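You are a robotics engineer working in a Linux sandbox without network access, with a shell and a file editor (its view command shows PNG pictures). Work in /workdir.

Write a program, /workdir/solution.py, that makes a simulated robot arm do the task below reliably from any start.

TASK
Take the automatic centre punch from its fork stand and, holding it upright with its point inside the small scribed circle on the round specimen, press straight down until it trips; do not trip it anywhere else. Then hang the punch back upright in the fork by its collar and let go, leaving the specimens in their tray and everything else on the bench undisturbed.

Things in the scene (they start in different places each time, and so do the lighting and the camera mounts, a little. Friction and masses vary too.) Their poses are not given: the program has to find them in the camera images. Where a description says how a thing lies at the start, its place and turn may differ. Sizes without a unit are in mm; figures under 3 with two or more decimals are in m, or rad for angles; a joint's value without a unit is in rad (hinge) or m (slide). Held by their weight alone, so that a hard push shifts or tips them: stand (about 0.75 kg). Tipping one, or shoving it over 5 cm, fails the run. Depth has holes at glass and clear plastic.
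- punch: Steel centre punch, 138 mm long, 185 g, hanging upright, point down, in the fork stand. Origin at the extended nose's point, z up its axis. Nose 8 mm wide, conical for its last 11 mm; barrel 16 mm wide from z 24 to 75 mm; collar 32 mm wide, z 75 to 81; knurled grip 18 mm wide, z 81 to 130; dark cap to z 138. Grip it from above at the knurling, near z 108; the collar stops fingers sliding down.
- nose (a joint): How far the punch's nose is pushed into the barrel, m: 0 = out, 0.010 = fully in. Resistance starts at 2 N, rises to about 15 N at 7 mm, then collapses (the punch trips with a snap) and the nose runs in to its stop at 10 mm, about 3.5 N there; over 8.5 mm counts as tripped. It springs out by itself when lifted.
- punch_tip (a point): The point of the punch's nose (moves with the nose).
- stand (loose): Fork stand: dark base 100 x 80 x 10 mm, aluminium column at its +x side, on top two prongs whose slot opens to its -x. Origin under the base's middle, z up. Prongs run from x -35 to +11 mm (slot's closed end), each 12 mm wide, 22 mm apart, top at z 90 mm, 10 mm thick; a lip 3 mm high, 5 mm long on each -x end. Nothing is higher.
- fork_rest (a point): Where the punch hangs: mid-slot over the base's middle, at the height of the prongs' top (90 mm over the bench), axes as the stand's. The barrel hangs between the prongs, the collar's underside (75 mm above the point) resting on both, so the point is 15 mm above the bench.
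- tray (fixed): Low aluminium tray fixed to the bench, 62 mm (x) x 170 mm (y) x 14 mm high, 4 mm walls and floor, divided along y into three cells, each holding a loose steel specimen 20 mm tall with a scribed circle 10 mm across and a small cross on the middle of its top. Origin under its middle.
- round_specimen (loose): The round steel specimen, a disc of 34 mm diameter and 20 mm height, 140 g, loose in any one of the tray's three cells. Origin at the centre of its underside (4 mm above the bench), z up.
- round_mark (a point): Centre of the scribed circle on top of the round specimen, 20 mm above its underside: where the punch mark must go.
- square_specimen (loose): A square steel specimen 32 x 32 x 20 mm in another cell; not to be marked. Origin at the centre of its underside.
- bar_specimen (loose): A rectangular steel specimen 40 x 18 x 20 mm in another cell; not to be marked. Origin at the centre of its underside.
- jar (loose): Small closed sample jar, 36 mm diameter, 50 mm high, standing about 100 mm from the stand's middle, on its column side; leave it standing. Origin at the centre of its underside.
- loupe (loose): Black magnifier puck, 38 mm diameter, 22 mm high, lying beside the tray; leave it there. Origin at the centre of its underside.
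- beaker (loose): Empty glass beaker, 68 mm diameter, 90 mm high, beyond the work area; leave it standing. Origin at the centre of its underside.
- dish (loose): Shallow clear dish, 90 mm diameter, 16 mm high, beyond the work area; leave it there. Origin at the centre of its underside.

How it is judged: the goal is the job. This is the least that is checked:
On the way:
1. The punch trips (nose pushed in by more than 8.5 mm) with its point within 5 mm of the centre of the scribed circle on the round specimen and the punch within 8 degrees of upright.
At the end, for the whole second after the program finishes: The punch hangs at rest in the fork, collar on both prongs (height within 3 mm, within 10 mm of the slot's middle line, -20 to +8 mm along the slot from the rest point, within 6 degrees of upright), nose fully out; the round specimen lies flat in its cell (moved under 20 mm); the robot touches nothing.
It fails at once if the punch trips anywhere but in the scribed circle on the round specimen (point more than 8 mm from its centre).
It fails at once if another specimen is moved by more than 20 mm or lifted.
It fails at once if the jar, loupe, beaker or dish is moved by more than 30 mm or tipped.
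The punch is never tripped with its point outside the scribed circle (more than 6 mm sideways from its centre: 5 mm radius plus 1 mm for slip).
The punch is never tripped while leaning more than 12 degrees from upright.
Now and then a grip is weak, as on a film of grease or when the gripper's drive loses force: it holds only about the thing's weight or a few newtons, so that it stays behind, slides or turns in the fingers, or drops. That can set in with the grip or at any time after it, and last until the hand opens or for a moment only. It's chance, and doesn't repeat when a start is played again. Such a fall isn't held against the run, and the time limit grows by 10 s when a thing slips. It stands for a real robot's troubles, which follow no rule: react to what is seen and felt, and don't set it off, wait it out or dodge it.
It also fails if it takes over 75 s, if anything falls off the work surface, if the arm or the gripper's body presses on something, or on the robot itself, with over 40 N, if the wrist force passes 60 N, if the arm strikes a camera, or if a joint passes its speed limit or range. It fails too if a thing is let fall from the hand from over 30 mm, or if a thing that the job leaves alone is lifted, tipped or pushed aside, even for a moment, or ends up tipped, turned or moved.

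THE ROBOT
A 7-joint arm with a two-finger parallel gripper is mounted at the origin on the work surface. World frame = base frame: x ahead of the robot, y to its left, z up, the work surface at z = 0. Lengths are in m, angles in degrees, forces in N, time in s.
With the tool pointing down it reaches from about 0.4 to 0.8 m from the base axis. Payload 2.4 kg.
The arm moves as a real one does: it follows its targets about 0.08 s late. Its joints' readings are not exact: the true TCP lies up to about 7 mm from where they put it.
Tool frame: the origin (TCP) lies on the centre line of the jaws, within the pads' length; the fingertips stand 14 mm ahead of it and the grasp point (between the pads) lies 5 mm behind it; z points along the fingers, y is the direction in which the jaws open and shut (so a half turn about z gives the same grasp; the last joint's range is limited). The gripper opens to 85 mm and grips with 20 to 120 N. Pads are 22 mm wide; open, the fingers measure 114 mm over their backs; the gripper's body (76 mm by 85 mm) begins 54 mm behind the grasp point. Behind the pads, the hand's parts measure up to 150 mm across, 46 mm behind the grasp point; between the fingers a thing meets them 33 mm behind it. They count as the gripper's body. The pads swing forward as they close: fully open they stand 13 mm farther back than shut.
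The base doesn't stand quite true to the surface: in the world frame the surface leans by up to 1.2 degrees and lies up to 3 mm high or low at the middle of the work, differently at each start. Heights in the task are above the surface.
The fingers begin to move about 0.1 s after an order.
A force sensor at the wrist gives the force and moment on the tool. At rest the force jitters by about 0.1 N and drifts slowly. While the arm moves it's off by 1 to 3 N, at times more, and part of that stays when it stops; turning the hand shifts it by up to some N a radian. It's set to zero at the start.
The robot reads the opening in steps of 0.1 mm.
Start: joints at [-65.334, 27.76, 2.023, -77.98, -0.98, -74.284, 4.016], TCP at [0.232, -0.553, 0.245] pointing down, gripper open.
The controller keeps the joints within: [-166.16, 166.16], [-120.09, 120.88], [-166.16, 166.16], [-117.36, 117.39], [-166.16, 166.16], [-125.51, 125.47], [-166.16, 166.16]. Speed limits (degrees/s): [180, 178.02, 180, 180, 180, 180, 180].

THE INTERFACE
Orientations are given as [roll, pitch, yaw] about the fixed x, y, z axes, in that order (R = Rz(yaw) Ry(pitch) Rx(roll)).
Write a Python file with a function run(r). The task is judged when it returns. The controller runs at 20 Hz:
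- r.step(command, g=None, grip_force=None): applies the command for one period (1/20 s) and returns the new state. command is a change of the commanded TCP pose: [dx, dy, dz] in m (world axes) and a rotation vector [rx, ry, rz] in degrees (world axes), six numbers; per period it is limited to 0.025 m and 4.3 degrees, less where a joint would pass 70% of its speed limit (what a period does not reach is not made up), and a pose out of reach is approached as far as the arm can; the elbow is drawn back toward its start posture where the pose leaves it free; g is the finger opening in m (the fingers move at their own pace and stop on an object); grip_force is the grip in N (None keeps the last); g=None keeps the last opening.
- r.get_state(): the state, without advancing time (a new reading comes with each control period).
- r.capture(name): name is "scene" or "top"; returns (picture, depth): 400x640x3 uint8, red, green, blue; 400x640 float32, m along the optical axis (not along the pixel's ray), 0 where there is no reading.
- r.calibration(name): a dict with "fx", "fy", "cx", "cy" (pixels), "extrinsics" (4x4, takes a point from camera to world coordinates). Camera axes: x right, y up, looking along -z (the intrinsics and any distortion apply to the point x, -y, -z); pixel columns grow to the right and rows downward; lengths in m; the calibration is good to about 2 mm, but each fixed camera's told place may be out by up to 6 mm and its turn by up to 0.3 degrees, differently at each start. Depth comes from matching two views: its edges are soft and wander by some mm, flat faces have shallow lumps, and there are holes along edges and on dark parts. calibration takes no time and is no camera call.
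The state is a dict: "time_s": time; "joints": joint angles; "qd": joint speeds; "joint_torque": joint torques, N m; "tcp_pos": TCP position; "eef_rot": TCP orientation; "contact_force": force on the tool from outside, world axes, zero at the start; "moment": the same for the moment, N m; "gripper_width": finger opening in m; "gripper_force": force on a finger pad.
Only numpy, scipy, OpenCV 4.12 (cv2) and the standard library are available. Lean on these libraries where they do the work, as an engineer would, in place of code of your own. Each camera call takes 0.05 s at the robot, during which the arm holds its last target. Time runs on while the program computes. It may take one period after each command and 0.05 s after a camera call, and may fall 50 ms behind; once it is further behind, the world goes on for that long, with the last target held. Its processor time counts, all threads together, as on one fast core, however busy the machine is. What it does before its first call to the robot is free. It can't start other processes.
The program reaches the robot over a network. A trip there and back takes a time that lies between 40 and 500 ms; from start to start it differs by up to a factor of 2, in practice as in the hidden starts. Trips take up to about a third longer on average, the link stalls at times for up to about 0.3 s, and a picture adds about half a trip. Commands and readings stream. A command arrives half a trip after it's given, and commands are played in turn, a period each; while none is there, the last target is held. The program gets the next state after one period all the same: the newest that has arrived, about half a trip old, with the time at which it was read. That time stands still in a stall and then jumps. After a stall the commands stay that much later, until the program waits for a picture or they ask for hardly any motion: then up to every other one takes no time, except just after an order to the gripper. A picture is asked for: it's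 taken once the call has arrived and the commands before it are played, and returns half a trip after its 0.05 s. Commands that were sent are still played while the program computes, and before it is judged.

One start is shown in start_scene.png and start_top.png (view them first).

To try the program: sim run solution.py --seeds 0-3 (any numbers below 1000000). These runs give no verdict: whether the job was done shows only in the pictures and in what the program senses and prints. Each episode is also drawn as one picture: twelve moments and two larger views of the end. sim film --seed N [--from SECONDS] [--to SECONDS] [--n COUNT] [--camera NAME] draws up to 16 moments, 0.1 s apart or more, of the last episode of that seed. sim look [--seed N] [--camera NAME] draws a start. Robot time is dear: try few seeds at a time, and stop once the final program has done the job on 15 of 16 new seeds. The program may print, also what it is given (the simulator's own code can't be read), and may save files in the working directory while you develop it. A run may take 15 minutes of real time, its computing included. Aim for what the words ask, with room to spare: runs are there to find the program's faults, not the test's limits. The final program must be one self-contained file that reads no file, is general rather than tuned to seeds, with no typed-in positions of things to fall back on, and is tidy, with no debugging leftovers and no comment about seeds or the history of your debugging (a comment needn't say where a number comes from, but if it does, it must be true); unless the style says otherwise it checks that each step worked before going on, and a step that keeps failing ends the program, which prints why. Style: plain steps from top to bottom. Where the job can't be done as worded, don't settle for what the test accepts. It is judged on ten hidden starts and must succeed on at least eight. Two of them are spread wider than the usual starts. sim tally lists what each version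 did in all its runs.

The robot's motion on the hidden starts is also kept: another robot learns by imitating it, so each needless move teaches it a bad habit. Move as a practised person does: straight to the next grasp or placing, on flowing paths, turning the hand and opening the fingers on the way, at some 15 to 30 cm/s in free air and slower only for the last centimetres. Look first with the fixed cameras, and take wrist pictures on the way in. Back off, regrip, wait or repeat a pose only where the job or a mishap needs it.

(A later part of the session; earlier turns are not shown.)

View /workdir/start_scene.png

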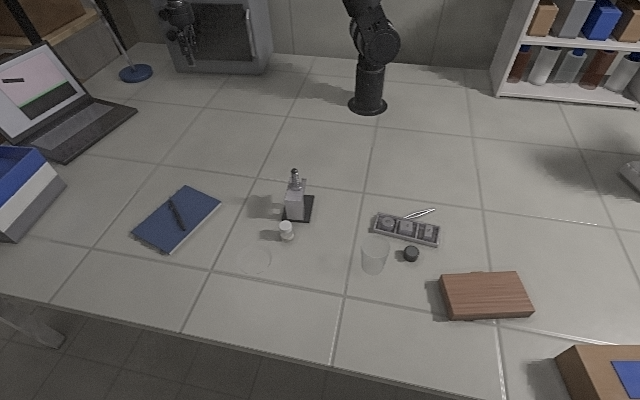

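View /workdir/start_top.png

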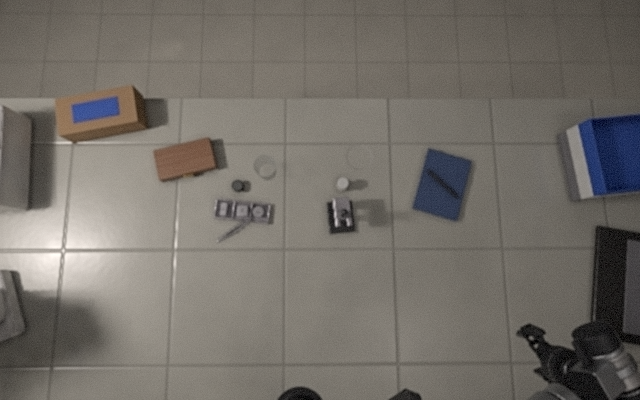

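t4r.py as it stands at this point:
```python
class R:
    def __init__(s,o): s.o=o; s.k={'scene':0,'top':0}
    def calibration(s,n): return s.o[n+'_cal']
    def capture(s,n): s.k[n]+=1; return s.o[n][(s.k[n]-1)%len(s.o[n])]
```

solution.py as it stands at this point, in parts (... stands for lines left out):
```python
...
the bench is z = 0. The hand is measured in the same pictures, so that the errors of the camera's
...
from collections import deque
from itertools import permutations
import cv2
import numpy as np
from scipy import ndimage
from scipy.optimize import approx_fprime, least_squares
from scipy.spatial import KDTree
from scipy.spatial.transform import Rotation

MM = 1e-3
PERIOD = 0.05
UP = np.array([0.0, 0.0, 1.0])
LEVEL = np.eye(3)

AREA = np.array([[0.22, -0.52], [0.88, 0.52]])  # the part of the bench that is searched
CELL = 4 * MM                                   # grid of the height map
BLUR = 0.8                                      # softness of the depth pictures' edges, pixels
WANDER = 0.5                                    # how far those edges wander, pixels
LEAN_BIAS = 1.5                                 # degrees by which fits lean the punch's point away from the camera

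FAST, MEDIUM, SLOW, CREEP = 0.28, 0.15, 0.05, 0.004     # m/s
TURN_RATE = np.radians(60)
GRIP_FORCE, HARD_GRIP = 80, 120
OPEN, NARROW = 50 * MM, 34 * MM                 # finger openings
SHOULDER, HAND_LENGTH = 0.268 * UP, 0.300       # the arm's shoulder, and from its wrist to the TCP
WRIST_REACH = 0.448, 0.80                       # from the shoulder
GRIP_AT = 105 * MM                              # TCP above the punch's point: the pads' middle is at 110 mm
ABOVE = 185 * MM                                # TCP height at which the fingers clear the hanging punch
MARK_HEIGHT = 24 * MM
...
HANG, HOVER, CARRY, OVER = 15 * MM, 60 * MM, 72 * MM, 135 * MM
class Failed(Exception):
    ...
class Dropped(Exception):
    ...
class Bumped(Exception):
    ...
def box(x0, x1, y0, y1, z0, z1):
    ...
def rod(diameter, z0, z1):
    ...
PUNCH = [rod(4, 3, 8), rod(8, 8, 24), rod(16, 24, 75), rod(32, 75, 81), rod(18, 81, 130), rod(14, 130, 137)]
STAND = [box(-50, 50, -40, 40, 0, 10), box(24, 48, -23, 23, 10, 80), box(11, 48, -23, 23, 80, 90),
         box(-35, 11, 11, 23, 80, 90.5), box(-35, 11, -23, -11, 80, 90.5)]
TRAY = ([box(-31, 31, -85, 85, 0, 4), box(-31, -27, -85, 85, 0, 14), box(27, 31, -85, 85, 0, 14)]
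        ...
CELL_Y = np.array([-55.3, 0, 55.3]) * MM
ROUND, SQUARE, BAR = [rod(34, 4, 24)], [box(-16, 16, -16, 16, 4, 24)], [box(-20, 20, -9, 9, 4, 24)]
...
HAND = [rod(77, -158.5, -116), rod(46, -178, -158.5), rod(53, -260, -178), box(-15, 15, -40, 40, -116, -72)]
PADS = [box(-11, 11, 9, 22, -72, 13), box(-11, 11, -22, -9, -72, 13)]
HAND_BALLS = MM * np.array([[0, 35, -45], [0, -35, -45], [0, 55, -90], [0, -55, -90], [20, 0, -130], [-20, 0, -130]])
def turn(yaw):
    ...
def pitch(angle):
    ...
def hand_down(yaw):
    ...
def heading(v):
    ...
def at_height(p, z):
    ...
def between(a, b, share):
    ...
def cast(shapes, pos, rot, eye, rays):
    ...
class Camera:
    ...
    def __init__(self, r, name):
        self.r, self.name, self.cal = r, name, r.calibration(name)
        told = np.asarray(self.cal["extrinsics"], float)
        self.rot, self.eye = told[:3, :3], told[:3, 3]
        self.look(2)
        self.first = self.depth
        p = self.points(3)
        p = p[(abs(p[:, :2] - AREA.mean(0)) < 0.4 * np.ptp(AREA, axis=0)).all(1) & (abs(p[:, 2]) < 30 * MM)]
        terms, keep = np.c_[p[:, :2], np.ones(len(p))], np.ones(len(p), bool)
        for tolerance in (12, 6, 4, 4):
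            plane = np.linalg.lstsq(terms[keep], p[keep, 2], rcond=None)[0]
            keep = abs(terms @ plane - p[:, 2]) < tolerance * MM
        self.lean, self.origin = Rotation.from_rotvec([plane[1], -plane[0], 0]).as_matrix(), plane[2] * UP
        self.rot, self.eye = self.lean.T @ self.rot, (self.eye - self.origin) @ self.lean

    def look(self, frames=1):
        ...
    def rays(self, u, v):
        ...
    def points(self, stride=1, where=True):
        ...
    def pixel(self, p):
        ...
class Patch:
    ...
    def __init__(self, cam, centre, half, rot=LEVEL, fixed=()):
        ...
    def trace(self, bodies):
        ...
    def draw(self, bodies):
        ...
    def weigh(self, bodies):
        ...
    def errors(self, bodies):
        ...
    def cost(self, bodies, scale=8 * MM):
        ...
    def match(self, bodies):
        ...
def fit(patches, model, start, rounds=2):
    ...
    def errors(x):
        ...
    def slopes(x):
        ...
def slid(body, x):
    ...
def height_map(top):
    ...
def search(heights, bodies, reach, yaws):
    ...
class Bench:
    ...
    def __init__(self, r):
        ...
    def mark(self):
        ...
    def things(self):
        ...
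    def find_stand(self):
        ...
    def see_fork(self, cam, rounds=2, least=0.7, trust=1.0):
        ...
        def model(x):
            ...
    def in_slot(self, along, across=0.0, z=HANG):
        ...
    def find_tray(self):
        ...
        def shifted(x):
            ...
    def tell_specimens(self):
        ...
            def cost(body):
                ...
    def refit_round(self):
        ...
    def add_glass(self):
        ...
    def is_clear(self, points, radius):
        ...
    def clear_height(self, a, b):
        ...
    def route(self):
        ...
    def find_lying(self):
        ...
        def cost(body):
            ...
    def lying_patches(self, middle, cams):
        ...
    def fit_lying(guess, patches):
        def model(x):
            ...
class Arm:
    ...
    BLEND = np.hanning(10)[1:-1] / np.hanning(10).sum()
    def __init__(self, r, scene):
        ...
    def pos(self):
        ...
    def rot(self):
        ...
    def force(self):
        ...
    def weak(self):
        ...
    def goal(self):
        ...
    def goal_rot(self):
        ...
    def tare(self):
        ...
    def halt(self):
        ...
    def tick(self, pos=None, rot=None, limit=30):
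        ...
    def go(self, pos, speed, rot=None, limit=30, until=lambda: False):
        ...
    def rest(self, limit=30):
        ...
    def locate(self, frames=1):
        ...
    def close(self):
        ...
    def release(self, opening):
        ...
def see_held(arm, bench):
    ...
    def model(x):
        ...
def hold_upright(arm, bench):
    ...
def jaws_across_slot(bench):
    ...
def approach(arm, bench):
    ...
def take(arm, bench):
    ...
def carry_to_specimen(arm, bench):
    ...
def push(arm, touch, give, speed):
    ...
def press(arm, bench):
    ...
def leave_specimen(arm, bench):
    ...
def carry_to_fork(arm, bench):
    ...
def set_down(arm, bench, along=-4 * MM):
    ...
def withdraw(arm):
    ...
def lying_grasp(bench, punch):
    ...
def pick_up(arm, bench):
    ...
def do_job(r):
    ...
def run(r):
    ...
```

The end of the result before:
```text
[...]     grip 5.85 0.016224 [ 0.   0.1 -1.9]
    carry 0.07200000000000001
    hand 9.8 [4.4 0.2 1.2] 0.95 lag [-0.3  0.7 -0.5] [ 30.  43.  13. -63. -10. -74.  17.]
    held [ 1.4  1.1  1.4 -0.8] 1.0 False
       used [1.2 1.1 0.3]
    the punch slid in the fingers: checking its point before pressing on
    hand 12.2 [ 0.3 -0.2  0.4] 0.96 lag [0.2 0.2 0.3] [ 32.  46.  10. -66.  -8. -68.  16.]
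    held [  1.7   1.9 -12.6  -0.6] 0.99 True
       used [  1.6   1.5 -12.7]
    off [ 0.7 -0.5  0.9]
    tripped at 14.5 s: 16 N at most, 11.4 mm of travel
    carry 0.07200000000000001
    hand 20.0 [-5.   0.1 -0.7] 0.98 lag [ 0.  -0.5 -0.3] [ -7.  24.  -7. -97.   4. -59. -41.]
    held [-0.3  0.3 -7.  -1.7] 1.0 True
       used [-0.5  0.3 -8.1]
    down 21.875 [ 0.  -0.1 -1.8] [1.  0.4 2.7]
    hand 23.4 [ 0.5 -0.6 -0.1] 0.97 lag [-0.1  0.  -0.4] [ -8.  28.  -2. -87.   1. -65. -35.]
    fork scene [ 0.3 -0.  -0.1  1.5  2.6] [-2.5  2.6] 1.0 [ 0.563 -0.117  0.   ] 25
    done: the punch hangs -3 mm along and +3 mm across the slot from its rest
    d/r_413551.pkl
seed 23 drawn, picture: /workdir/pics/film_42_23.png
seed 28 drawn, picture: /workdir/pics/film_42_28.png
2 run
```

```bash
cd /workdir; cp solution.py dbg.py; python3 - <<'E'
s=open('solution.py').read()
s=s.replace("[[0.22, -0.52], [0.88, 0.52]]","[[0.18, -0.60], [0.90, 0.60]]").replace("< 0.4 * np.ptp(AREA","< 0.36 * np.ptp(AREA")
open('dbg.py','w').write(s)
open('solution.py','w').write(''.join(l for l in s.splitlines(True) if '#DBG' not in l))
E
cat > t13.py <<'E'
import pickle,glob,io,contextlib,time
import solution as S, v1
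from t4r import R
import numpy as np
seen=set()
for f in sorted(glob.glob('d/*.pkl')+glob.glob('old/*')):
    if f[-10:] in seen: continue
    seen.add(f[-10:]); o=pickle.load(open(f,'rb')); t=time.process_time(); b=S.Bench(R(o)); t=time.process_time()-t
    with contextlib.redirect_stdout(io.StringIO()):
        r=R(o); top=v1.Camera(r,'top'); sc=v1.Camera(r,'scene'); h=v1.height_map(top); st,_=v1.find_stand(top,sc,h); th=v1.find_specimens(top,sc,h)
    print(f,((b.mark-th[1][1])[:2]*1e3).round(1),((b.stand[1]-st[1])[:2]*1e3).round(1),round(t,2),end=' | ')
E
OMP_NUM_THREADS=1 python3 t13.py; echo; awk 'length>120{print FILENAME": "FNR}' solution.py; cat solution.py | head -330
```

```bash
cd /workdir; tail -n +331 solution.py
```

```text
d/g_395428.pkl [-0.2 -0.2] [0.2 0.1] 0.6 | d/g_402445.pkl [-0.  -0.1] [0.1 0.1] 0.58 | d/g_413265.pkl [0.1 0.1] [0. 0.] 0.57 | d/g_415662.pkl [-0.1 -0. ] [0.  0.2] 0.62 | d/h_405745.pkl [-0.3 -0.2] [ 0. -0.] 0.62 | d/h_410870.pkl [ 0.1 -0. ] [-0. -0.] 0.6 | d/h_449865.pkl [ 0.2 -0. ] [ 0. -0.] 0.58 | d/r_390542.pkl [-0.  0.] [ 0.  -0.1] 0.61 | d/r_392722.pkl [ 0.3 -0. ] [-0.1 -0. ] 0.61 | d/r_395577.pkl [-0.3  0.4] [-0.1  0. ] 0.59 | d/r_398366.pkl [-0.1 -0.2] [-0.1  0. ] 0.58 | d/r_398931.pkl [-0. -0.] [ 0.1 -0. ] 0.64 | d/r_402149.pkl [-0.   0.4] [ 0.1 -0.1] 0.55 | d/r_409402.pkl [ 0. -0.] [ 0.1 -0.1] 0.63 | d/r_409589.pkl [-0.1 -0.1] [-0.   0.1] 0.6 | d/r_410013.pkl [-0.2  0. ] [0.  0.1] 0.55 | d/r_413097.pkl [-0. -0.] [0.  0.1] 0.58 | d/r_413551.pkl [-0.   0.1] [-0.  0.] 0.59 | d/r_415036.pkl [-0.2 -0.3] [-0.   0.1] 0.61 | d/r_415223.pkl [-0.3 -0. ] [ 0.1 -0. ] 0.54 | d/r_421765.pkl [ 0.1 -0.1] [-0.2  0.3] 0.59 | d/r_427973.pkl [-0.  0.] [0. 0.] 0.57 | d/r_435929.pkl [-0.3  0. ] [ 0.1 -0.1] 0.57 | d/r_443959.pkl [0.1 0. ] [0. 0.] 0.64 | d/r_448856.pkl [-0.1 -0.1] [ 0.1 -0.1] 0.62 | d/t_380815.pkl [0.2 0.1] [-0.  0.] 0.58 | d/t_422255.pkl [0.1 0.1] [0.1 0. ] 0.53 | d/t_435795.pkl [-0.   0.1] [ 0.1 -0.2] 0.56 | old/r_448973.pkl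 [-0.2 -0.3] [ 0.1 -0. ] 0.56 | 
solution.py: 414
solution.py: 633
"""Take the centre punch from its fork, mark the round specimen, and hang the punch back.

Things are found by drawing their shapes as a depth camera would see them and fitting the drawing
to the depth picture. Positions are in the bench frame: the scene camera's world, levelled so that
the bench is z = 0. The hand is measured in the same pictures, so that the errors of the camera's
mount and of the arm's joint readings drop out.
"""
from collections import deque
from itertools import permutations

import cv2
import numpy as np
from scipy import ndimage
from scipy.optimize import approx_fprime, least_squares
from scipy.spatial import KDTree
from scipy.spatial.transform import Rotation

MM = 1e-3
PERIOD = 0.05
UP = np.array([0.0, 0.0, 1.0])
LEVEL = np.eye(3)

AREA = np.array([[0.18, -0.60], [0.90, 0.60]])  # the part of the bench that is searched
CELL = 4 * MM                                   # grid of the height map
BLUR = 0.8                                      # softness of the depth pictures' edges, pixels
WANDER = 0.5                                    # how far those edges wander, pixels
LEAN_BIAS = 1.5                                 # degrees by which fits lean the punch's point away from the camera

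FAST, MEDIUM, SLOW, CREEP = 0.28, 0.15, 0.05, 0.004     # m/s
TURN_RATE = np.radians(60)
GRIP_FORCE, HARD_GRIP = 80, 120
OPEN, NARROW = 50 * MM, 34 * MM                 # finger openings
SHOULDER, HAND_LENGTH = 0.268 * UP, 0.300       # the arm's shoulder, and from its wrist to the TCP
WRIST_REACH = 0.448, 0.80                       # from the shoulder

GRIP_AT = 105 * MM                              # TCP above the punch's point: the pads' middle is at 110 mm
ABOVE = 185 * MM                                # TCP height at which the fingers clear the hanging punch
MARK_HEIGHT = 24 * MM
# Heights of the punch's point: hanging, while aiming, carried through the fork's mouth, and carried over the fork.
HANG, HOVER, CARRY, OVER = 15 * MM, 60 * MM, 72 * MM, 135 * MM


class Failed(Exception):
    """A step cannot be done; the program ends."""


class Dropped(Exception):
    """The punch is no longer between the fingers."""


class Bumped(Exception):
    """The wrist felt a force that was not expected."""


# ---------------------------------------------------------------- shapes (sizes in mm)

def box(x0, x1, y0, y1, z0, z1):
    return "box", np.float32([[x0, y0, z0], [x1, y1, z1]]) * np.float32(MM)


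def rod(diameter, z0, z1):
    return "rod", np.float32([diameter / 2, z0, z1]) * np.float32(MM)


PUNCH = [rod(4, 3, 8), rod(8, 8, 24), rod(16, 24, 75), rod(32, 75, 81), rod(18, 81, 130), rod(14, 130, 137)]
STAND = [box(-50, 50, -40, 40, 0, 10), box(24, 48, -23, 23, 10, 80), box(11, 48, -23, 23, 80, 90),
         box(-35, 11, 11, 23, 80, 90.5), box(-35, 11, -23, -11, 80, 90.5)]
TRAY = ([box(-31, 31, -85, 85, 0, 4), box(-31, -27, -85, 85, 0, 14), box(27, 31, -85, 85, 0, 14)]
        + [box(-31, 31, y - 2, y + 2, 0, 14) for y in (-83, -27.7, 27.7, 83)])
CELL_Y = np.array([-55.3, 0, 55.3]) * MM
ROUND, SQUARE, BAR = [rod(34, 4, 24)], [box(-16, 16, -16, 16, 4, 24)], [box(-20, 20, -9, 9, 4, 24)]
# The gripper's round body and the wrist behind it, and the pads shut on the punch, in the tool frame.
HAND = [rod(77, -158.5, -116), rod(46, -178, -158.5), rod(53, -260, -178), box(-15, 15, -40, 40, -116, -72)]
PADS = [box(-11, 11, 9, 22, -72, 13), box(-11, 11, -22, -9, -72, 13)]
HAND_BALLS = MM * np.array([[0, 35, -45], [0, -35, -45], [0, 55, -90], [0, -55, -90], [20, 0, -130], [-20, 0, -130]])


def turn(yaw):
    return Rotation.from_rotvec(yaw * UP).as_matrix()


def pitch(angle):
    return Rotation.from_rotvec([0, angle, 0]).as_matrix()


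def hand_down(yaw):
    return turn(yaw) @ np.diag([1.0, -1.0, -1.0])


def heading(v):
    return np.arctan2(v[1], v[0])


def at_height(p, z):
    return np.array([p[0], p[1], z])


def between(a, b, share):
    """A point on the way from a to b: straight, but bent outward where the arm could not fold far enough."""
    p = a + share * (b - a)
    radius, least = np.hypot(*p[:2]), min(np.hypot(*a[:2]), np.hypot(*b[:2]), 0.44)
    return at_height(p * max(least / radius, 1), p[2])


def cast(shapes, pos, rot, eye, rays):
    """Depth at which each ray (3 x n) from the eye meets the shapes; infinite where it misses."""
    o = np.float32((eye - pos) @ rot)
    d = np.float32(rot.T) @ rays + np.float32(1e-9)
    inv = 1 / d
    flat = d[0] ** 2 + d[1] ** 2
    mid = -(o[0] * d[0] + o[1] * d[1]) / flat
    miss = (o[0] * d[1] - o[1] * d[0]) ** 2 / flat
    depth = np.full(rays.shape[1], np.inf, np.float32)
    for kind, size in shapes:
        if kind == "box":
            t0, t1 = (size[0] - o)[:, None] * inv, (size[1] - o)[:, None] * inv
            near, far = np.minimum(t0, t1).max(0), np.maximum(t0, t1).min(0)
        else:
            half = np.sqrt(np.maximum(size[0] ** 2 - miss, 0) / flat)
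            t0, t1 = (size[1] - o[2]) * inv[2], (size[2] - o[2]) * inv[2]
            near, far = np.maximum(mid - half, np.minimum(t0, t1)), np.minimum(mid + half, np.maximum(t0, t1))
        np.minimum(depth, near, out=depth, where=near < far)
    return depth


# ---------------------------------------------------------------- cameras and fitting

class Camera:
    """A fixed depth camera, levelled on the bench that it sees in its first pictures."""

    def __init__(self, r, name):
        self.r, self.name, self.cal = r, name, r.calibration(name)
        told = np.asarray(self.cal["extrinsics"], float)
        self.rot, self.eye = told[:3, :3], told[:3, 3]
        self.look(2)
        self.first = self.depth
        p = self.points(3)
        p = p[(abs(p[:, :2] - AREA.mean(0)) < 0.36 * np.ptp(AREA, axis=0)).all(1) & (abs(p[:, 2]) < 30 * MM)]
        terms, keep = np.c_[p[:, :2], np.ones(len(p))], np.ones(len(p), bool)
        for tolerance in (12, 6, 4, 4):
            plane = np.linalg.lstsq(terms[keep], p[keep, 2], rcond=None)[0]
            keep = abs(terms @ plane - p[:, 2]) < tolerance * MM
        self.lean, self.origin = Rotation.from_rotvec([plane[1], -plane[0], 0]).as_matrix(), plane[2] * UP
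        self.rot, self.eye = self.lean.T @ self.rot, (self.eye - self.origin) @ self.lean

    def look(self, frames=1):
        stack = np.array([self.r.capture(self.name)[1] for _ in range(frames)])
        self.depth = stack.sum(0) / np.maximum((stack > 0).sum(0), 1).astype(np.float32)

    def rays(self, u, v):
        c = self.cal
        return np.stack([(u - c["cx"]) / c["fx"], (c["cy"] - v) / c["fy"], -np.ones(u.shape)], -1) @ self.rot.T

    def points(self, stride=1, where=True):
        v, u = stride * np.array(np.nonzero(((self.depth > 0) & where)[::stride, ::stride]))
        return self.eye + self.rays(u, v) * self.depth[v, u, None]

    def pixel(self, p):
        q, c = (p - self.eye) @ self.rot, self.cal
        return np.stack([c["cx"] - c["fx"] * q[..., 0] / q[..., 2], c["cy"] + c["fy"] * q[..., 1] / q[..., 2]], -1)


class Patch:
    """The part of a camera's last depth picture that shows a box (half sizes in mm).

    A drawing is made of bodies, each (shapes, position, rotation), in front of the bare bench.
    """

    def __init__(self, cam, centre, half, rot=LEVEL, fixed=()):
        corners = centre + (2 * np.array(list(np.ndindex(2, 2, 2))) - 1) * half * MM @ rot.T
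        uv = cam.pixel(corners)
        (u0, v0), (u1, v1) = np.clip([uv.min(0), uv.max(0) + 1], 0, cam.depth.shape[::-1]).astype(int)
        if min(u1 - u0, v1 - v0) < 4:
            raise Failed(f"the {cam.name} camera does not see the place {centre.round(2)}")
        self.seen = cam.depth[v0:v1, u0:u1]
        # Four rays to a pixel, staggered so that a straight edge does not move in steps.
        v, u = np.mgrid[2 * v0:2 * v1, 2 * u0:2 * u1]
        v, u = (v + u * 0.382 % 1) / 2 - 0.5, (u + v * 0.382 % 1) / 2 - 0.5
        self.eye, self.fine = cam.eye, u.shape
        self.rays = np.ascontiguousarray(cam.rays(u, v).reshape(-1, 3).T, np.float32)
        self.back = np.float32(-cam.eye[2] / self.rays[2])
        self.back = self.trace(fixed)
        self.weight = None

    def trace(self, bodies):
        return np.minimum.reduce([self.back] + [cast(*body, self.eye, self.rays) for body in bodies])

    def draw(self, bodies):
        soft = cv2.GaussianBlur(self.trace(bodies).reshape(self.fine), (0, 0), 2 * BLUR)
        return cv2.resize(soft, self.seen.shape[::-1], interpolation=cv2.INTER_AREA)

    def weigh(self, bodies):
        """Trust the pixels less along the bodies' edges, which wander."""
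        slope = cv2.dilate(np.hypot(*np.gradient(self.draw(bodies))), np.ones((3, 3), np.uint8))
        self.weight = (self.seen > 0) / np.hypot(2.5 * MM, WANDER * slope)

    def errors(self, bodies):
        return ((self.draw(bodies) - self.seen) * self.weight).ravel()

    def cost(self, bodies, scale=8 * MM):
        """A misfit by which different drawings can be compared."""
        error = (self.draw(bodies) - self.seen)[self.seen > 0]
        return np.log1p(((error - np.median(error)) / scale) ** 2).sum() if error.size else 0.0

    def match(self, bodies):
        """The share of the pixels on the bodies whose depth agrees with the drawing."""
        self.weigh(bodies)
        drawn = self.draw(bodies)
        relief, error = self.draw([]) - drawn, abs(drawn - self.seen)
        on = (relief > max(0.3 * relief.max(), 8 * MM)) & (self.seen > 0)
        return (on & (error * self.weight < 2.5) & (error < 0.6 * relief)).sum() / max(on.sum(), 20)


def fit(patches, model, start, rounds=2):
    """The numbers x, each about a millimetre per unit, for which model(x) best matches the patches."""
    def errors(x):
        bodies = model(x)
        return np.concatenate([patch.errors(bodies) for patch in patches])

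    def slopes(x):
        return approx_fprime(x - 0.4, errors, 0.8)

    x = np.array(start, float)
    for _ in range(rounds):
        for patch in patches:
            patch.weigh(model(x))
        x = x + least_squares(lambda d: errors(x + d), np.zeros(len(x)), lambda d: slopes(x + d),
                              loss="cauchy", f_scale=2, x_scale=4, max_nfev=5).x
    return x


def slid(body, x):
    """The body moved over the bench by x[0], x[1] mm and turned by x[2] degrees, if that is given."""
    shapes, pos, rot = body
    return shapes, pos + np.array([x[0], x[1], 0]) * MM, turn(np.radians(x[2])) @ rot if len(x) > 2 else rot


def height_map(top):
    """Heights over AREA on a grid of CELL, as the top camera last saw them."""
    p = top.points()
    p = p[((p[:, :2] > AREA[0]) & (p[:, :2] < AREA[1] - CELL)).all(1)]
    heights = np.full(np.round(np.ptp(AREA, axis=0) / CELL).astype(int), -np.inf, np.float32)
    np.maximum.at(heights, tuple(np.round((p[:, :2] - AREA[0]) / CELL).astype(int).T), p[:, 2])
    nearest = ndimage.distance_transform_edt(np.isinf(heights), return_distances=False, return_indices=True)
    return np.maximum(heights[tuple(nearest)], 0)


def search(heights, bodies, reach, yaws):
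    """The place and turn at which the bodies, seen from above, best match the height map."""
    n = int(reach / CELL)
    xy = np.mgrid[-n:n + 1, -n:n + 1].reshape(2, -1) * CELL
    eye = 10 * UP
    rays = np.float32(np.r_[xy / eye[2], -np.ones((1, xy.shape[1]))])
    found = []
    for rot in map(turn, np.radians(yaws)):
        depth = np.minimum.reduce([cast(shapes, rot @ pos, rot @ own, eye, rays) for shapes, pos, own in bodies])
        template = cv2.GaussianBlur(np.float32(np.maximum(eye[2] - depth, 0)).reshape(2 * n + 1, -1), (0, 0), 0.8)
        near = cv2.dilate(np.uint8(template > 2 * MM), np.ones((5, 5), np.uint8))
        misfit, _, (j, i), _ = cv2.minMaxLoc(cv2.matchTemplate(heights, template, cv2.TM_SQDIFF, mask=near))
        found.append((misfit / near.sum(), np.r_[AREA[0] + (np.array([i, j]) + n) * CELL, 0], rot))
    return min(found, key=lambda f: f[0])[1:]


# ---------------------------------------------------------------- the things on the bench

class Bench:
    """What the two cameras know about the stand, the punch, the tray and what else is in the way."""

    def __init__(self, r):
        self.top, self.scene = Camera(r, "top"), Camera(r, "scene")
        self.heights = height_map(self.top)
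        self.find_stand()
        self.find_tray()
        if self.tell_specimens() < 20:
            self.top.look(4)
            self.scene.look(4)
            self.tell_specimens()
        self.add_glass()

    @property
    def mark(self):
        return at_height(self.specimens[0][1], MARK_HEIGHT)

    @property
    def things(self):
        return [self.stand, self.tray] + self.specimens

    def find_stand(self):
        pos, rot = search(np.minimum(self.heights, 0.16), [(STAND, np.zeros(3), LEVEL), (PUNCH, HANG * UP, LEVEL)],
                          72 * MM, range(0, 360, 10))
        self.stand, self.hanging = (STAND, pos, rot), np.zeros(2)
        if not (self.see_fork(self.top, 1, 0.3) and self.see_fork(self.scene, 3)):
            raise Failed("no stand with a punch in it was found")

    def see_fork(self, cam, rounds=2, least=0.7, trust=1.0):
        """Whether the camera's last picture shows the punch in the fork; if so, updates where both are."""
        def model(x):
            stand = slid(self.stand, x[:3])
            return [stand, (PUNCH, stand[1] + stand[2] @ np.r_[self.hanging + x[3:] * MM, HANG], LEVEL)]

        x = fit([Patch(cam, self.stand[1] + 80 * MM * UP, (50, 35, 78), self.stand[2])], model, np.zeros(5), rounds)
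        stand, punch = model(x)
        match = Patch(cam, punch[1] + 110 * MM * UP, (18, 18, 30), fixed=[stand]).match([punch])
        if match < least:
            return False
        if np.abs(x).max() < 4:
            x = trust * x
        self.stand, self.hanging = slid(self.stand, x[:3]), self.hanging + x[3:] * MM
        return True

    def in_slot(self, along, across=0.0, z=HANG):
        return self.stand[1] + self.stand[2] @ [along, across, z]

    def find_tray(self):
        """Finds the tray and its specimens' middles, and shifts the top camera to agree with the scene camera."""
        blanks = [([box(-16, 16, -14, 14, 4, 24)], np.array([0, y, 0]), LEVEL) for y in CELL_Y]
        pos, rot = search(np.minimum(self.heights, 40 * MM), [(TRAY, np.zeros(3), LEVEL)] + blanks,
                          104 * MM, range(0, 180, 5))
        p = self.top.points()
        p = p[abs(p[:, 2] - MARK_HEIGHT) < 7 * MM]
        faces = [p[(abs((p - pos) @ rot - [0, y, 0])[:, :2] < 26 * MM).all(1)] for y in CELL_Y]
        if min(map(len, faces)) < 20:
            raise Failed("no tray with three specimens was found")
        blanks = [(ROUND, at_height(face.mean(0), 0), LEVEL) for face in faces]

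        from_top, from_scene = (Patch(cam, pos + 12 * MM * UP, (45, 95, 12), rot) for cam in (self.top, self.scene))
        tray = (TRAY, pos, rot)
        tray = slid(tray, fit([from_top], lambda x: [slid(tray, x)] + blanks, np.zeros(3), 1))

        def shifted(x):
```

```text
            return [slid(body, x) for body in [tray] + blanks]

        start = min(((x, y) for x in (-10, 0, 10) for y in (-10, 0, 10)), key=lambda x: from_scene.cost(shifted(x)))
        shift = fit([from_scene], shifted, start)
        self.top.eye = self.top.eye + np.r_[shift, 0] * MM
        self.tray, *self.specimens = shifted(shift)

    def tell_specimens(self):
        """Tries each shape in each cell and orders the specimens round, square, bar.

        Gives the margin by which that order matches better than any with the round one elsewhere.
        """
        costs, trials = np.zeros((3, 3)), {}
        rot = self.tray[2]
        for cell, (_, pos, _) in enumerate(self.specimens):
            patches = [Patch(cam, pos + 20 * MM * UP, (27, 26, 4), rot, [self.tray]) for cam in (self.top, self.scene)]

            def cost(body):
                return sum(patch.cost([body]) for patch in patches)

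            for kind, (shapes, span) in enumerate(((ROUND, 1), (SQUARE, 90), (BAR, 180))):
                body = min(((shapes, pos, turn(a) @ rot) for a in np.radians(range(0, span, 10))), key=cost)
                body = slid(body, fit(patches, lambda x: [slid(body, x)], np.zeros(2), 1))
                trials[kind, cell], costs[kind, cell] = body, cost(body)
        total = {order: costs[(0, 1, 2), order].sum() for order in permutations(range(3))}
        best = min(total, key=total.get)
        self.specimens = [trials[pair] for pair in enumerate(best)]
        return min(value for order, value in total.items() if order[0] != best[0]) - total[best]

    def refit_round(self):
        """Finds the round specimen again in the scene camera's last picture, in case it was knocked."""
        disc = self.specimens[0]
        patch = Patch(self.scene, self.mark, (32, 32, 10), fixed=[self.tray] + self.specimens[1:])
        x = fit([patch], lambda x: [slid(disc, x)], np.zeros(2), 3)
        if np.linalg.norm(x) > 2.5:
            self.specimens[0] = slid(disc, x)

    def add_glass(self):
        """Adds tall glass to the height map: it stands where the scene camera has no depth from foot to rim."""
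        cells = np.moveaxis(np.indices(self.heights.shape), 0, -1) * CELL + AREA[0]
        hole = np.float32(ndimage.binary_opening(self.scene.first == 0, iterations=2))
        glass = np.ones(self.heights.shape, bool)
        for z in (10 * MM, 45 * MM, 80 * MM):
            uv = np.float32(self.scene.pixel(np.dstack([cells, np.full(self.heights.shape, z)])))
            glass &= cv2.remap(hole, uv, None, cv2.INTER_NEAREST) > 0
        self.heights = np.maximum(ndimage.median_filter(self.heights, 3), 90 * MM * glass)

    def is_clear(self, points, radius):
        """Whether balls about the points are above everything that stood on the bench at the start."""
        tops = ndimage.maximum_filter(self.heights, 2 * int(radius / CELL) + 1)
        below = ndimage.map_coordinates(tops, ((points[:, :2] - AREA[0]) / CELL).T, order=0)
        return (points[:, 2] - radius > below).all()

    def clear_height(self, a, b):
        """How high the punch's point must be carried from a to b."""
        way = np.array([between(a, b, share)[:2] for share in np.linspace(0, 1, 12)])
        band = np.zeros(self.heights.shape, np.uint8)
        cv2.polylines(band, [np.int32(np.round((way - AREA[0]) / CELL)[:, ::-1])], False, 1, int(40 * MM / CELL))
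        return np.clip(self.heights[band > 0].max(initial=0) + 35 * MM, CARRY, OVER)

    def route(self):
        """Where the punch's point passes between the fork and the specimen."""
        way = [self.in_slot(-62 * MM)]
        onward = between(way[0], self.mark, 65 * MM / np.linalg.norm(self.mark - way[0]))
        along, across, _ = (onward - way[0]) @ self.stand[2]
        if along > 0:                                       # the direct way would pass close to a prong
            way.append(self.in_slot(-62 * MM, np.sign(across) * 65 * MM))
        if min(np.hypot(*p[:2]) for p in way) < 0.41:       # the fork's mouth is too near the robot to be reached
            return [self.in_slot(0, z=OVER), at_height(self.mark, OVER)]
        height = self.clear_height(way[-1], self.mark)
        return [at_height(p, height) for p in way + [self.mark]]

    def find_lying(self):
        """The fallen punch, found as what has come to lie on the bench since the first pictures."""
        found = []
        for cam in (self.top, self.scene):
            rise = np.where((cam.depth > 0) & (cam.first > 0), cam.first - cam.depth, 0)
            arm = ndimage.binary_dilation(rise > 90 * MM, iterations=4)
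            found.append(cam.points(where=ndimage.binary_opening((rise > 7 * MM) & ~arm, np.ones((2, 2)))))
        p = np.vstack(found)
        p = p[((p[:, :2] > AREA[0]) & (p[:, :2] < AREA[1])).all(1) & (p[:, 2] > 5 * MM) & (p[:, 2] < 60 * MM)]
        if len(p) < 40:
            return None
        p = p[KDTree(p).query_ball_point(p[np.argmax(KDTree(p).query_ball_point(p, 30 * MM, return_length=True))], 0.08)]
        middle = np.median(p, axis=0) - 7 * MM * UP
        yaw = heading(np.linalg.svd((p - middle)[:, :2], full_matrices=False)[2][0])
        patches = self.lying_patches(middle, (self.top, self.scene))

        def cost(body):
            return sum(patch.cost([body]) for patch in patches)

        either_way = []
        for end in (0, np.pi):
            guesses = [(PUNCH, middle - rot[:, 2] * z * MM, rot) for z in (60, 75, 90, 105)
                       for rot in (turn(yaw + end) @ pitch(np.radians(slope)) for slope in (80, 90, 102))]
            either_way.append(self.fit_lying(min(guesses, key=cost), patches))
        return min(filter(None, either_way), key=cost, default=None)

    def lying_patches(self, middle, cams):
        return [Patch(cam, middle, (85, 85, 15), fixed=self.things) for cam in cams]

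    @staticmethod
    def fit_lying(guess, patches):
        def model(x):
            rot = turn(np.radians(x[3])) @ guess[2] @ pitch(np.radians(x[4]))
            return [(PUNCH, guess[1] + (guess[2] - rot)[:, 2] * 78 * MM + x[:3] * MM, rot)]

        x = fit(patches, model, np.zeros(5), 3)
        return model(x)[0] if max(patch.match(model(x)) for patch in patches) > 0.7 else None


# ---------------------------------------------------------------- the arm

class Arm:
    """Moves the TCP in the bench frame.

    A goal runs along lines, and the command is a sliding mean of the last goals, so that
    moves start and end gently and flow into each other until rest() is called.
    """
    BLEND = np.hanning(10)[1:-1] / np.hanning(10).sum()

    def __init__(self, r, scene):
        self.r, self.scene = r, scene
        self.offset = np.zeros(3)   # where the camera sees the hand, less where the joints put it
        self.opening, self.holding, self.slipped = None, False, False
        self.tilt = 0.0             # how far the hand is turned about its jaws' axis from the held punch's line
        self.tip = -GRIP_AT * UP    # from the TCP to the point of the punch, held upright
        self.state = r.get_state()
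        self.sent = self.pos, self.rot
        self.halt()
        self.tare()

    @property
    def pos(self):
        return (self.state["tcp_pos"] - self.scene.origin) @ self.scene.lean + self.offset

    @property
    def rot(self):
        return self.scene.lean.T @ Rotation.from_euler("xyz", self.state["eef_rot"], degrees=True).as_matrix()

    @property
    def force(self):
        return (self.state["contact_force"] - self.zero) @ self.scene.lean

    @property
    def weak(self):
        return self.holding and self.state["gripper_force"] < 0.6 * GRIP_FORCE

    @property
    def goal(self):
        return self.goals[-1][0]

    @property
    def goal_rot(self):
        return self.goals[-1][1]

    def tare(self):
        self.zero = np.array(self.state["contact_force"])

    def halt(self):
        self.goals = deque([self.sent] * len(self.BLEND), len(self.BLEND))

    def tick(self, pos=None, rot=None, limit=30):
        """One control period toward a new goal, watching the grip and the wrist force."""
        self.goals.append((self.goal if pos is None else pos, self.goal_rot if rot is None else rot))
        positions, rotations = zip(*self.goals)
        pos, rot = self.BLEND @ positions, Rotation.from_matrix(rotations).mean(self.BLEND).as_matrix()
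        spin = Rotation.from_matrix(rot @ self.sent[1].T).as_rotvec(degrees=True)
        self.state = self.r.step(np.r_[self.scene.lean @ (pos - self.sent[0]), self.scene.lean @ spin],
                                 g=self.opening, grip_force=HARD_GRIP if self.weak else GRIP_FORCE)
        self.sent = pos, rot
        self.slipped |= self.weak
        if self.holding and self.state["gripper_width"] < 8 * MM:
            self.holding = False
            self.halt()
            raise Dropped
        if np.linalg.norm(self.force) > limit:
            self.halt()
            raise Bumped

    def go(self, pos, speed, rot=None, limit=30, until=lambda: False):
        """Run the goal to a pose, more gently while the grip feels weak."""
        start, first = self.goals[-1]
        spin = np.zeros(3) if rot is None else Rotation.from_matrix(rot @ first.T).as_rotvec()
        duration = max(np.linalg.norm(pos - start) / speed, np.linalg.norm(spin) / TURN_RATE)
        periods, done = max(round(duration / PERIOD), 1), 0
        while done < periods and not until():
            done = min(done + (0.5 if self.weak else 1), periods)
            share = done / periods
            self.tick(between(start, pos, share), Rotation.from_rotvec(share * spin).as_matrix() @ first, limit)

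    def rest(self, limit=30):
        """Let the command catch up with the goal."""
        while any(pos is not self.goal for pos, _ in self.goals):
            self.tick(limit=limit)

    def locate(self, frames=1):
        """Stop, take a scene picture and correct the hand's position by it."""
        self.rest(limit=50)
        self.tick(limit=50)
        self.scene.look(frames)
        self.state = self.r.get_state()
        pos, rot = self.pos, self.rot
        patch = Patch(self.scene, pos - 155 * MM * rot[:, 2], (35, 40, 35), rot)
        shift = MM * fit([patch], lambda x: [(HAND, pos + x * MM, rot)], np.zeros(3), 2 if self.offset.any() else 3)
        if patch.match([(HAND, pos + shift, rot)]) < 0.5:
            raise Failed("the scene camera cannot make out the hand")
        # The controller does not make up for motion that it had to cut short.
        cut_short = (np.linalg.norm(self.sent[0] - pos) > 6 * MM
                     or Rotation.from_matrix(self.sent[1] @ rot.T).magnitude() > np.radians(1.5))
        self.offset = self.offset + shift
        self.sent = (self.pos, rot) if cut_short else (self.sent[0] + shift, self.sent[1])
        self.halt()

    def close(self):
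        """Close the fingers and tell whether they hold something as wide as the knurling."""
        self.opening = 0.0
        for _ in range(40):
            before = self.state
            self.tick(limit=50)
            width = self.state["gripper_width"]
            if self.state["time_s"] > before["time_s"] and width < 21 * MM and before["gripper_width"] - width < 1 * MM:
                break
        self.holding, self.slipped = 12 * MM < width < 21 * MM, False
        return self.holding

    def release(self, opening):
        self.holding, self.opening = False, opening
        for _ in range(40):
            self.tick(limit=50)
            if self.state["gripper_width"] > 22 * MM:
                return
        raise Failed("the fingers do not open")


def see_held(arm, bench):
    """Look at the punch in the hand. Updates arm.tip and gives the angle by which the punch leans between the pads."""
    arm.locate(3 if arm.slipped else 2)
    pos, rot = arm.pos, arm.rot
    frame = hand_down(heading(np.cross(UP, rot[:, 1])))

    def model(x):
        """x: shift along and across the pads, slide along the punch's axis and, if given, lean."""
        lean = frame @ pitch(np.radians(x[3]) if len(x) > 3 else 0) @ frame.T
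        return [(PUNCH, pos + frame @ [x[0] * MM, x[1] * MM, 0] - lean[:, 2] * (GRIP_AT + x[2] * MM), lean)]

    patch = Patch(bench.scene, pos - 80 * MM * UP, (35, 20, 62), frame,
                  bench.things + [(PADS, pos, rot), (HAND, pos, rot)])
    slide = (-arm.tip[2] - GRIP_AT) / MM
    x = fit([patch], model, (0, 0, slide, 0), 2)
    if patch.match(model(x)) < 0.9 or abs(x[2] - slide) > 5 or abs(x[3]) > 4:
        starts = [(0, 0, down, lean) for down in range(-8, 41, 8) for lean in range(-24, 25, 8)]
        x = fit([patch], model, min(starts, key=lambda x: patch.cost(model(x), 20 * MM)), 3)
    if patch.match(model(x)) < 0.6:
        raise Failed("the scene camera cannot make out the punch in the hand")

    # Lean is measured far less well than place, so a small one is believed only after a slip.
    slipped = arm.slipped or abs(x[2] - slide) > 6
    toward_camera = np.cos(heading(bench.scene.eye - pos) - heading(frame[:, 0]))
    lean = x[3] + LEAN_BIAS * toward_camera
    if abs(lean) < (2.5 if slipped else 3.7):
        lean = 0.0
        x = fit([patch], model, x[:3], 2)
    x[1] *= 0.7     # the jaws centre the punch, apart from the error in the hand's own angle
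    if not slipped:
        x[2] = slide + 0.3 * (x[2] - slide)
    arm.tip, arm.slipped = model(x)[0][1] - pos, False
    return np.radians(lean)


def hold_upright(arm, bench):
    """Look at the punch in the hand and, if it has turned in the fingers, turn the hand until it is upright."""
    for _ in range(4):
        lean = see_held(arm, bench)
        if not lean:
            return
        print(f"the punch leans {np.degrees(abs(lean)):.0f} degrees in the fingers: turning it upright")
        arm.tilt, arm.slipped = arm.tilt - lean, True
        rot = arm.goal_rot @ pitch(-lean)
        arm.tip = rot @ arm.goal_rot.T @ arm.tip
        arm.go(at_height(arm.goal, max(arm.goal[2], HOVER - arm.tip[2])), SLOW, rot)
    raise Failed("the punch keeps turning in the fingers")


# ---------------------------------------------------------------- the steps

def jaws_across_slot(bench):
    return hand_down(np.arctan(np.tan(heading(bench.stand[2][:, 0]))))


def approach(arm, bench):
    """Bring the open hand over the fork and look at both."""
    above = bench.in_slot(*bench.hanging, z=ABOVE)
    arm.opening = OPEN
    if np.linalg.norm((arm.goal - above)[:2]) > 30 * MM:
        arm.go(between(above, arm.goal, 0.05) + 30 * MM * UP, FAST, jaws_across_slot(bench))
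    arm.go(above, MEDIUM, jaws_across_slot(bench))
    arm.locate()
    return bench.see_fork(bench.scene, 2, trust=0.35)


def take(arm, bench):
    """Grip the punch at its knurling and lift it; a grip that feels weak is taken afresh. False if it finds no punch."""
    grip = bench.in_slot(*bench.hanging) + GRIP_AT * UP
    arm.tare()
    arm.opening = NARROW
    arm.go(grip + 35 * MM * UP, MEDIUM, jaws_across_slot(bench), limit=12)
    arm.go(grip, MEDIUM, limit=12)
    arm.rest(limit=12)
    for tries_left in (2, 1, 0):
        if not arm.close():
            return False
        arm.tilt, arm.tip = 0.0, -GRIP_AT * UP
        arm.go(grip + (CARRY - HANG) * UP, MEDIUM, until=lambda: arm.weak and tries_left)
        if not (arm.weak and tries_left):
            return True
        print("the grip is weak: gripping afresh")
        arm.halt()
        if arm.goal[2] - grip[2] > 10 * MM:
            set_down(arm, bench, bench.hanging[0])
        else:
            arm.go(grip, SLOW, limit=50)
        arm.release(26 * MM)
        if np.linalg.norm(arm.goal - grip) > 0.5 * MM:
            arm.go(grip, SLOW, limit=50)
        arm.rest()


def carry_to_specimen(arm, bench):
    way = bench.route()
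    arm.go(at_height(arm.goal, way[0][2] - arm.tip[2]), MEDIUM)
    arm.go(way[0] - arm.tip, MEDIUM)
    for p in way[1:-1]:
        arm.go(p - arm.tip, FAST)
    arm.go(between(way[-1], way[-2], 0.05) - arm.tip, FAST)
    arm.go(at_height(bench.mark, HOVER) - arm.tip, MEDIUM)


def push(arm, touch, give, speed):
    """Press down until the nose has tripped and is felt at its stop; touch is the TCP's height at first contact.

    Gives up, before the punch trips, once the hand has sunk by `give` more than the nose's spring accounts for.
    """
    lowest = max(touch - give, MARK_HEIGHT + 86 * MM)   # below this the fingertips would be past the collar
    peak, collapse = 0.0, []
    for _ in range(250):
        z, force = arm.pos[2], arm.force[2]
        if force < peak - 3:
            if peak > 13.5:
                collapse.append((z, force))
            else:                                       # too early for the trip: the grip gave way
                peak = 0.0
        peak = max(peak, force)
        # The nose's spring stiffens by under 2 N per mm and holds about 15 N; only its stop is harder than that.
        if force > 22 or any(force - f > 3 + 2.5 * (before - z) / MM for before, f in collapse):
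            arm.halt()
            print(f"tripped at {arm.state['time_s']:.1f} s: {peak:.0f} N at most, {(touch - z) / MM:.1f} mm of travel")
            return True
        if peak < 12 and (force > 4 or z < touch):
            touch = z + max(force - 2, 0) * 7 * MM / 13
        if touch < lowest:
            break
        arm.tick(arm.goal - (speed if arm.goal[2] > touch - 11.5 * MM else CREEP) * PERIOD * UP, limit=40)
    arm.halt()
    return False


def press(arm, bench):
    """Aim the punch at the mark and trip it there."""
    for _ in range(3):
        hold_upright(arm, bench)
        arm.tare()
        touch = bench.mark - arm.tip
        arm.go(touch + 10 * MM * UP, MEDIUM)
        arm.go(touch + 2 * MM * UP, SLOW)
        if push(arm, touch[2], 4 * MM, 0.02):
            return
        print("the punch slid in the fingers: checking its point before pressing on")
        arm.slipped = True
        lean = see_held(arm, bench)
        on_mark = np.linalg.norm((arm.pos + arm.tip - bench.mark)[:2]) < 3.5 * MM
        if on_mark and abs(lean) < np.radians(5) and push(arm, arm.pos[2], 50 * MM, 0.008):
            arm.slipped = True
            return
        arm.go(at_height(arm.goal, HOVER - arm.tip[2]), MEDIUM, limit=45)
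    raise Failed("the punch could not be tripped on the mark")


def leave_specimen(arm, bench):
    """Lift the punch off the specimen and carry it to the fork's mouth."""
    if arm.weak:
        # A weak grip has slid down to the collar, which keeps the punch clamped while the fingers grip afresh.
        arm.release(24 * MM)
        arm.close()
        arm.slipped = True
    way = bench.route()
    arm.go(at_height(arm.goal, way[-1][2] - arm.tip[2]), MEDIUM, limit=50)
    for p in way[-2::-1]:
        arm.go(p - arm.tip, FAST)


def carry_to_fork(arm, bench):
    """From anywhere, carry the punch over everything to just above the fork."""
    over = bench.in_slot(0, z=OVER) - arm.tip
    arm.go(at_height(arm.goal, over[2]), MEDIUM, limit=55)
    arm.go(over, FAST)


def set_down(arm, bench, along=-4 * MM):
    """From the fork's mouth or from above its slot, lower the collar until it is felt on the prongs."""
    hold_upright(arm, bench)
    arm.tare()
    rest = bench.in_slot(along) - arm.tip
    if np.linalg.norm((arm.goal - rest)[:2]) > 25 * MM:
        if arm.goal[2] > rest[2] + CARRY - HANG + 5 * MM:
            arm.go(at_height(arm.goal, rest[2] + CARRY - HANG), MEDIUM, limit=10)
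        arm.go(rest + 14 * MM * UP, MEDIUM, limit=10)   # slanting in, the round barrel is guided by the prongs
    elif arm.pos[2] < rest[2] + 3 * MM:                 # it has stayed on the prongs
        return
    elif arm.goal[2] > rest[2] + 55 * MM:               # from above, feel whether the barrel's flat end goes in
        arm.go(rest + 62 * MM * UP, MEDIUM, limit=10)
        arm.go(rest + 48 * MM * UP, SLOW, limit=10)
        for _ in range(14):
            arm.tick(limit=8)
    for gap, speed in ((14 * MM, MEDIUM), (2 * MM, SLOW)):
        if arm.goal[2] > rest[2] + gap + 1 * MM:
            arm.go(rest + gap * UP, speed, limit=10)
    while arm.force[2] < 2.5 and arm.goal[2] > rest[2] - 7 * MM:
        arm.tick(arm.goal - (0.02 if arm.goal[2] > rest[2] else CREEP) * PERIOD * UP, limit=50)
    arm.halt()
    if arm.pos[2] > rest[2] + 20 * MM:
        raise Bumped
    bench.hanging = np.array([along, 0])


def withdraw(arm):
    """Open the hand and draw it back along the fingers."""
    arm.release(OPEN)
    if abs(arm.tilt) > np.radians(20):
        arm.go(arm.goal - 60 * MM * arm.goal_rot[:, 2], MEDIUM, limit=50)
        arm.go(at_height(arm.goal, ABOVE + 30 * MM), MEDIUM, limit=50)
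    else:
        arm.go(at_height(arm.goal, max(arm.goal[2], ABOVE)), MEDIUM, limit=50)


def lying_grasp(bench, punch):
    """TCP position, hand rotation and tilt for the knurling of a lying punch, leaning toward its cap if in reach."""
    _, point, rot = punch
    knurl = point + 112 * MM * rot[:, 2]
    side = np.sign(rot[:2, 2] @ knurl[:2]) or 1
    along = rot @ np.diag([side, -side, -1.0])      # the hand in line with the punch, its x pointing up or down
    for roll in np.radians((0, -10, 10, -20, 20)):
        for tilt in side * np.radians(range(60, 91, 10)):
            hand = along @ turn(roll) @ pitch(tilt)
            reach = np.linalg.norm(knurl - HAND_LENGTH * hand[:, 2] - SHOULDER)
            if WRIST_REACH[0] < reach < WRIST_REACH[1] and bench.is_clear(knurl + HAND_BALLS @ hand.T, 18 * MM):
                fingertips = knurl[2] + 14 * MM * hand[2, 2] - abs(hand[2, :2]) @ [11 * MM, 30 * MM]
                return knurl + min(fingertips - 3 * MM, 0) / -hand[2, 2] * hand[:, 2], hand, tilt
    raise Failed("the fallen punch lies where the hand cannot get at it")


def pick_up(arm, bench):
    """Pick the fallen punch off the bench and bring it upright. False if it was missed."""
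    for _ in range(3):
        bench.top.look()
        bench.scene.look()
        punch = bench.find_lying()
        if punch:
            break
    else:
        raise Failed("the punch is not in the fork and cannot be seen on the bench")
    grip, hand, tilt = lying_grasp(bench, punch)
    arm.opening = OPEN
    arm.go(at_height(grip - 0.1 * hand[:, 2], max(arm.goal[2], ABOVE)), FAST, hand)
    for _ in range(5):      # a punch that is still rolling is followed until it lies still
        arm.go(grip - 60 * MM * hand[:, 2], MEDIUM, hand)
        arm.locate()
        punch = bench.fit_lying(punch, bench.lying_patches(punch[1] + 78 * MM * punch[2][:, 2], [bench.scene]))
        punch = punch or bench.find_lying()
        if not punch:
            return False
        before, (grip, hand, tilt) = grip, lying_grasp(bench, punch)
        if np.linalg.norm(grip - before) < 5 * MM:
            break
    arm.tare()
    arm.opening = NARROW
    arm.go(grip - 12 * MM * hand[:, 2], MEDIUM, hand, limit=15)
    arm.go(grip, SLOW, limit=15)
    arm.rest(limit=15)
    if not arm.close():
        return False

    # Upright, the punch is held from the side: the hand points across the line from the robot to the stand.
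    arm.tilt, arm.tip, arm.slipped = tilt, -112 * MM * UP, True
    yaw = heading(np.cross(UP, hand[:, 1]))
    outward = heading(bench.stand[1])
    yaw = outward + np.sign(np.sin(yaw - outward)) * np.pi / 2
    arm.go(arm.goal + 60 * MM * UP, MEDIUM, limit=50)
    over = bench.in_slot(0, z=OVER) - arm.tip
    arm.go(at_height(between(arm.goal, over, 0.3), over[2]), MEDIUM, hand_down(yaw) @ pitch(tilt / 3))
    arm.go(over, FAST, hand_down(yaw) @ pitch(tilt))
    return True


def do_job(r):
    bench = Bench(r)
    arm = Arm(r, bench.scene)
    marked, in_fork = False, approach(arm, bench)
    for _ in range(6):
        try:
            if arm.holding:
                carry_to_fork(arm, bench)
            elif not in_fork:
                pick_up(arm, bench)
            elif take(arm, bench) and not marked:
                carry_to_specimen(arm, bench)
                press(arm, bench)
                marked = True
                leave_specimen(arm, bench)
            if arm.holding:
                set_down(arm, bench)
        except Dropped:
            print("the punch slipped out of the fingers")
        except Bumped:
            print("an unexpected force: backing off")
            if arm.holding:
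                continue
        fallen = not in_fork
        withdraw(arm)
        arm.locate()
        in_fork = bench.see_fork(bench.scene)
        if in_fork and marked and -17 * MM < bench.hanging[0] < 7 * MM and abs(bench.hanging[1]) < 7 * MM:
            along, across = bench.hanging / MM
            print(f"done: the punch hangs {along:+.0f} mm along and {across:+.0f} mm across the slot from its rest")
            return
        if in_fork and fallen:
            in_fork = approach(arm, bench)
            bench.refit_round()
    raise Failed("too many mishaps")


def run(r):
    try:
        do_job(r)
    except Failed as why:
        print("stopped:", why)
    except Bumped:
        print("stopped: the hand met something while it was moving clear")
```

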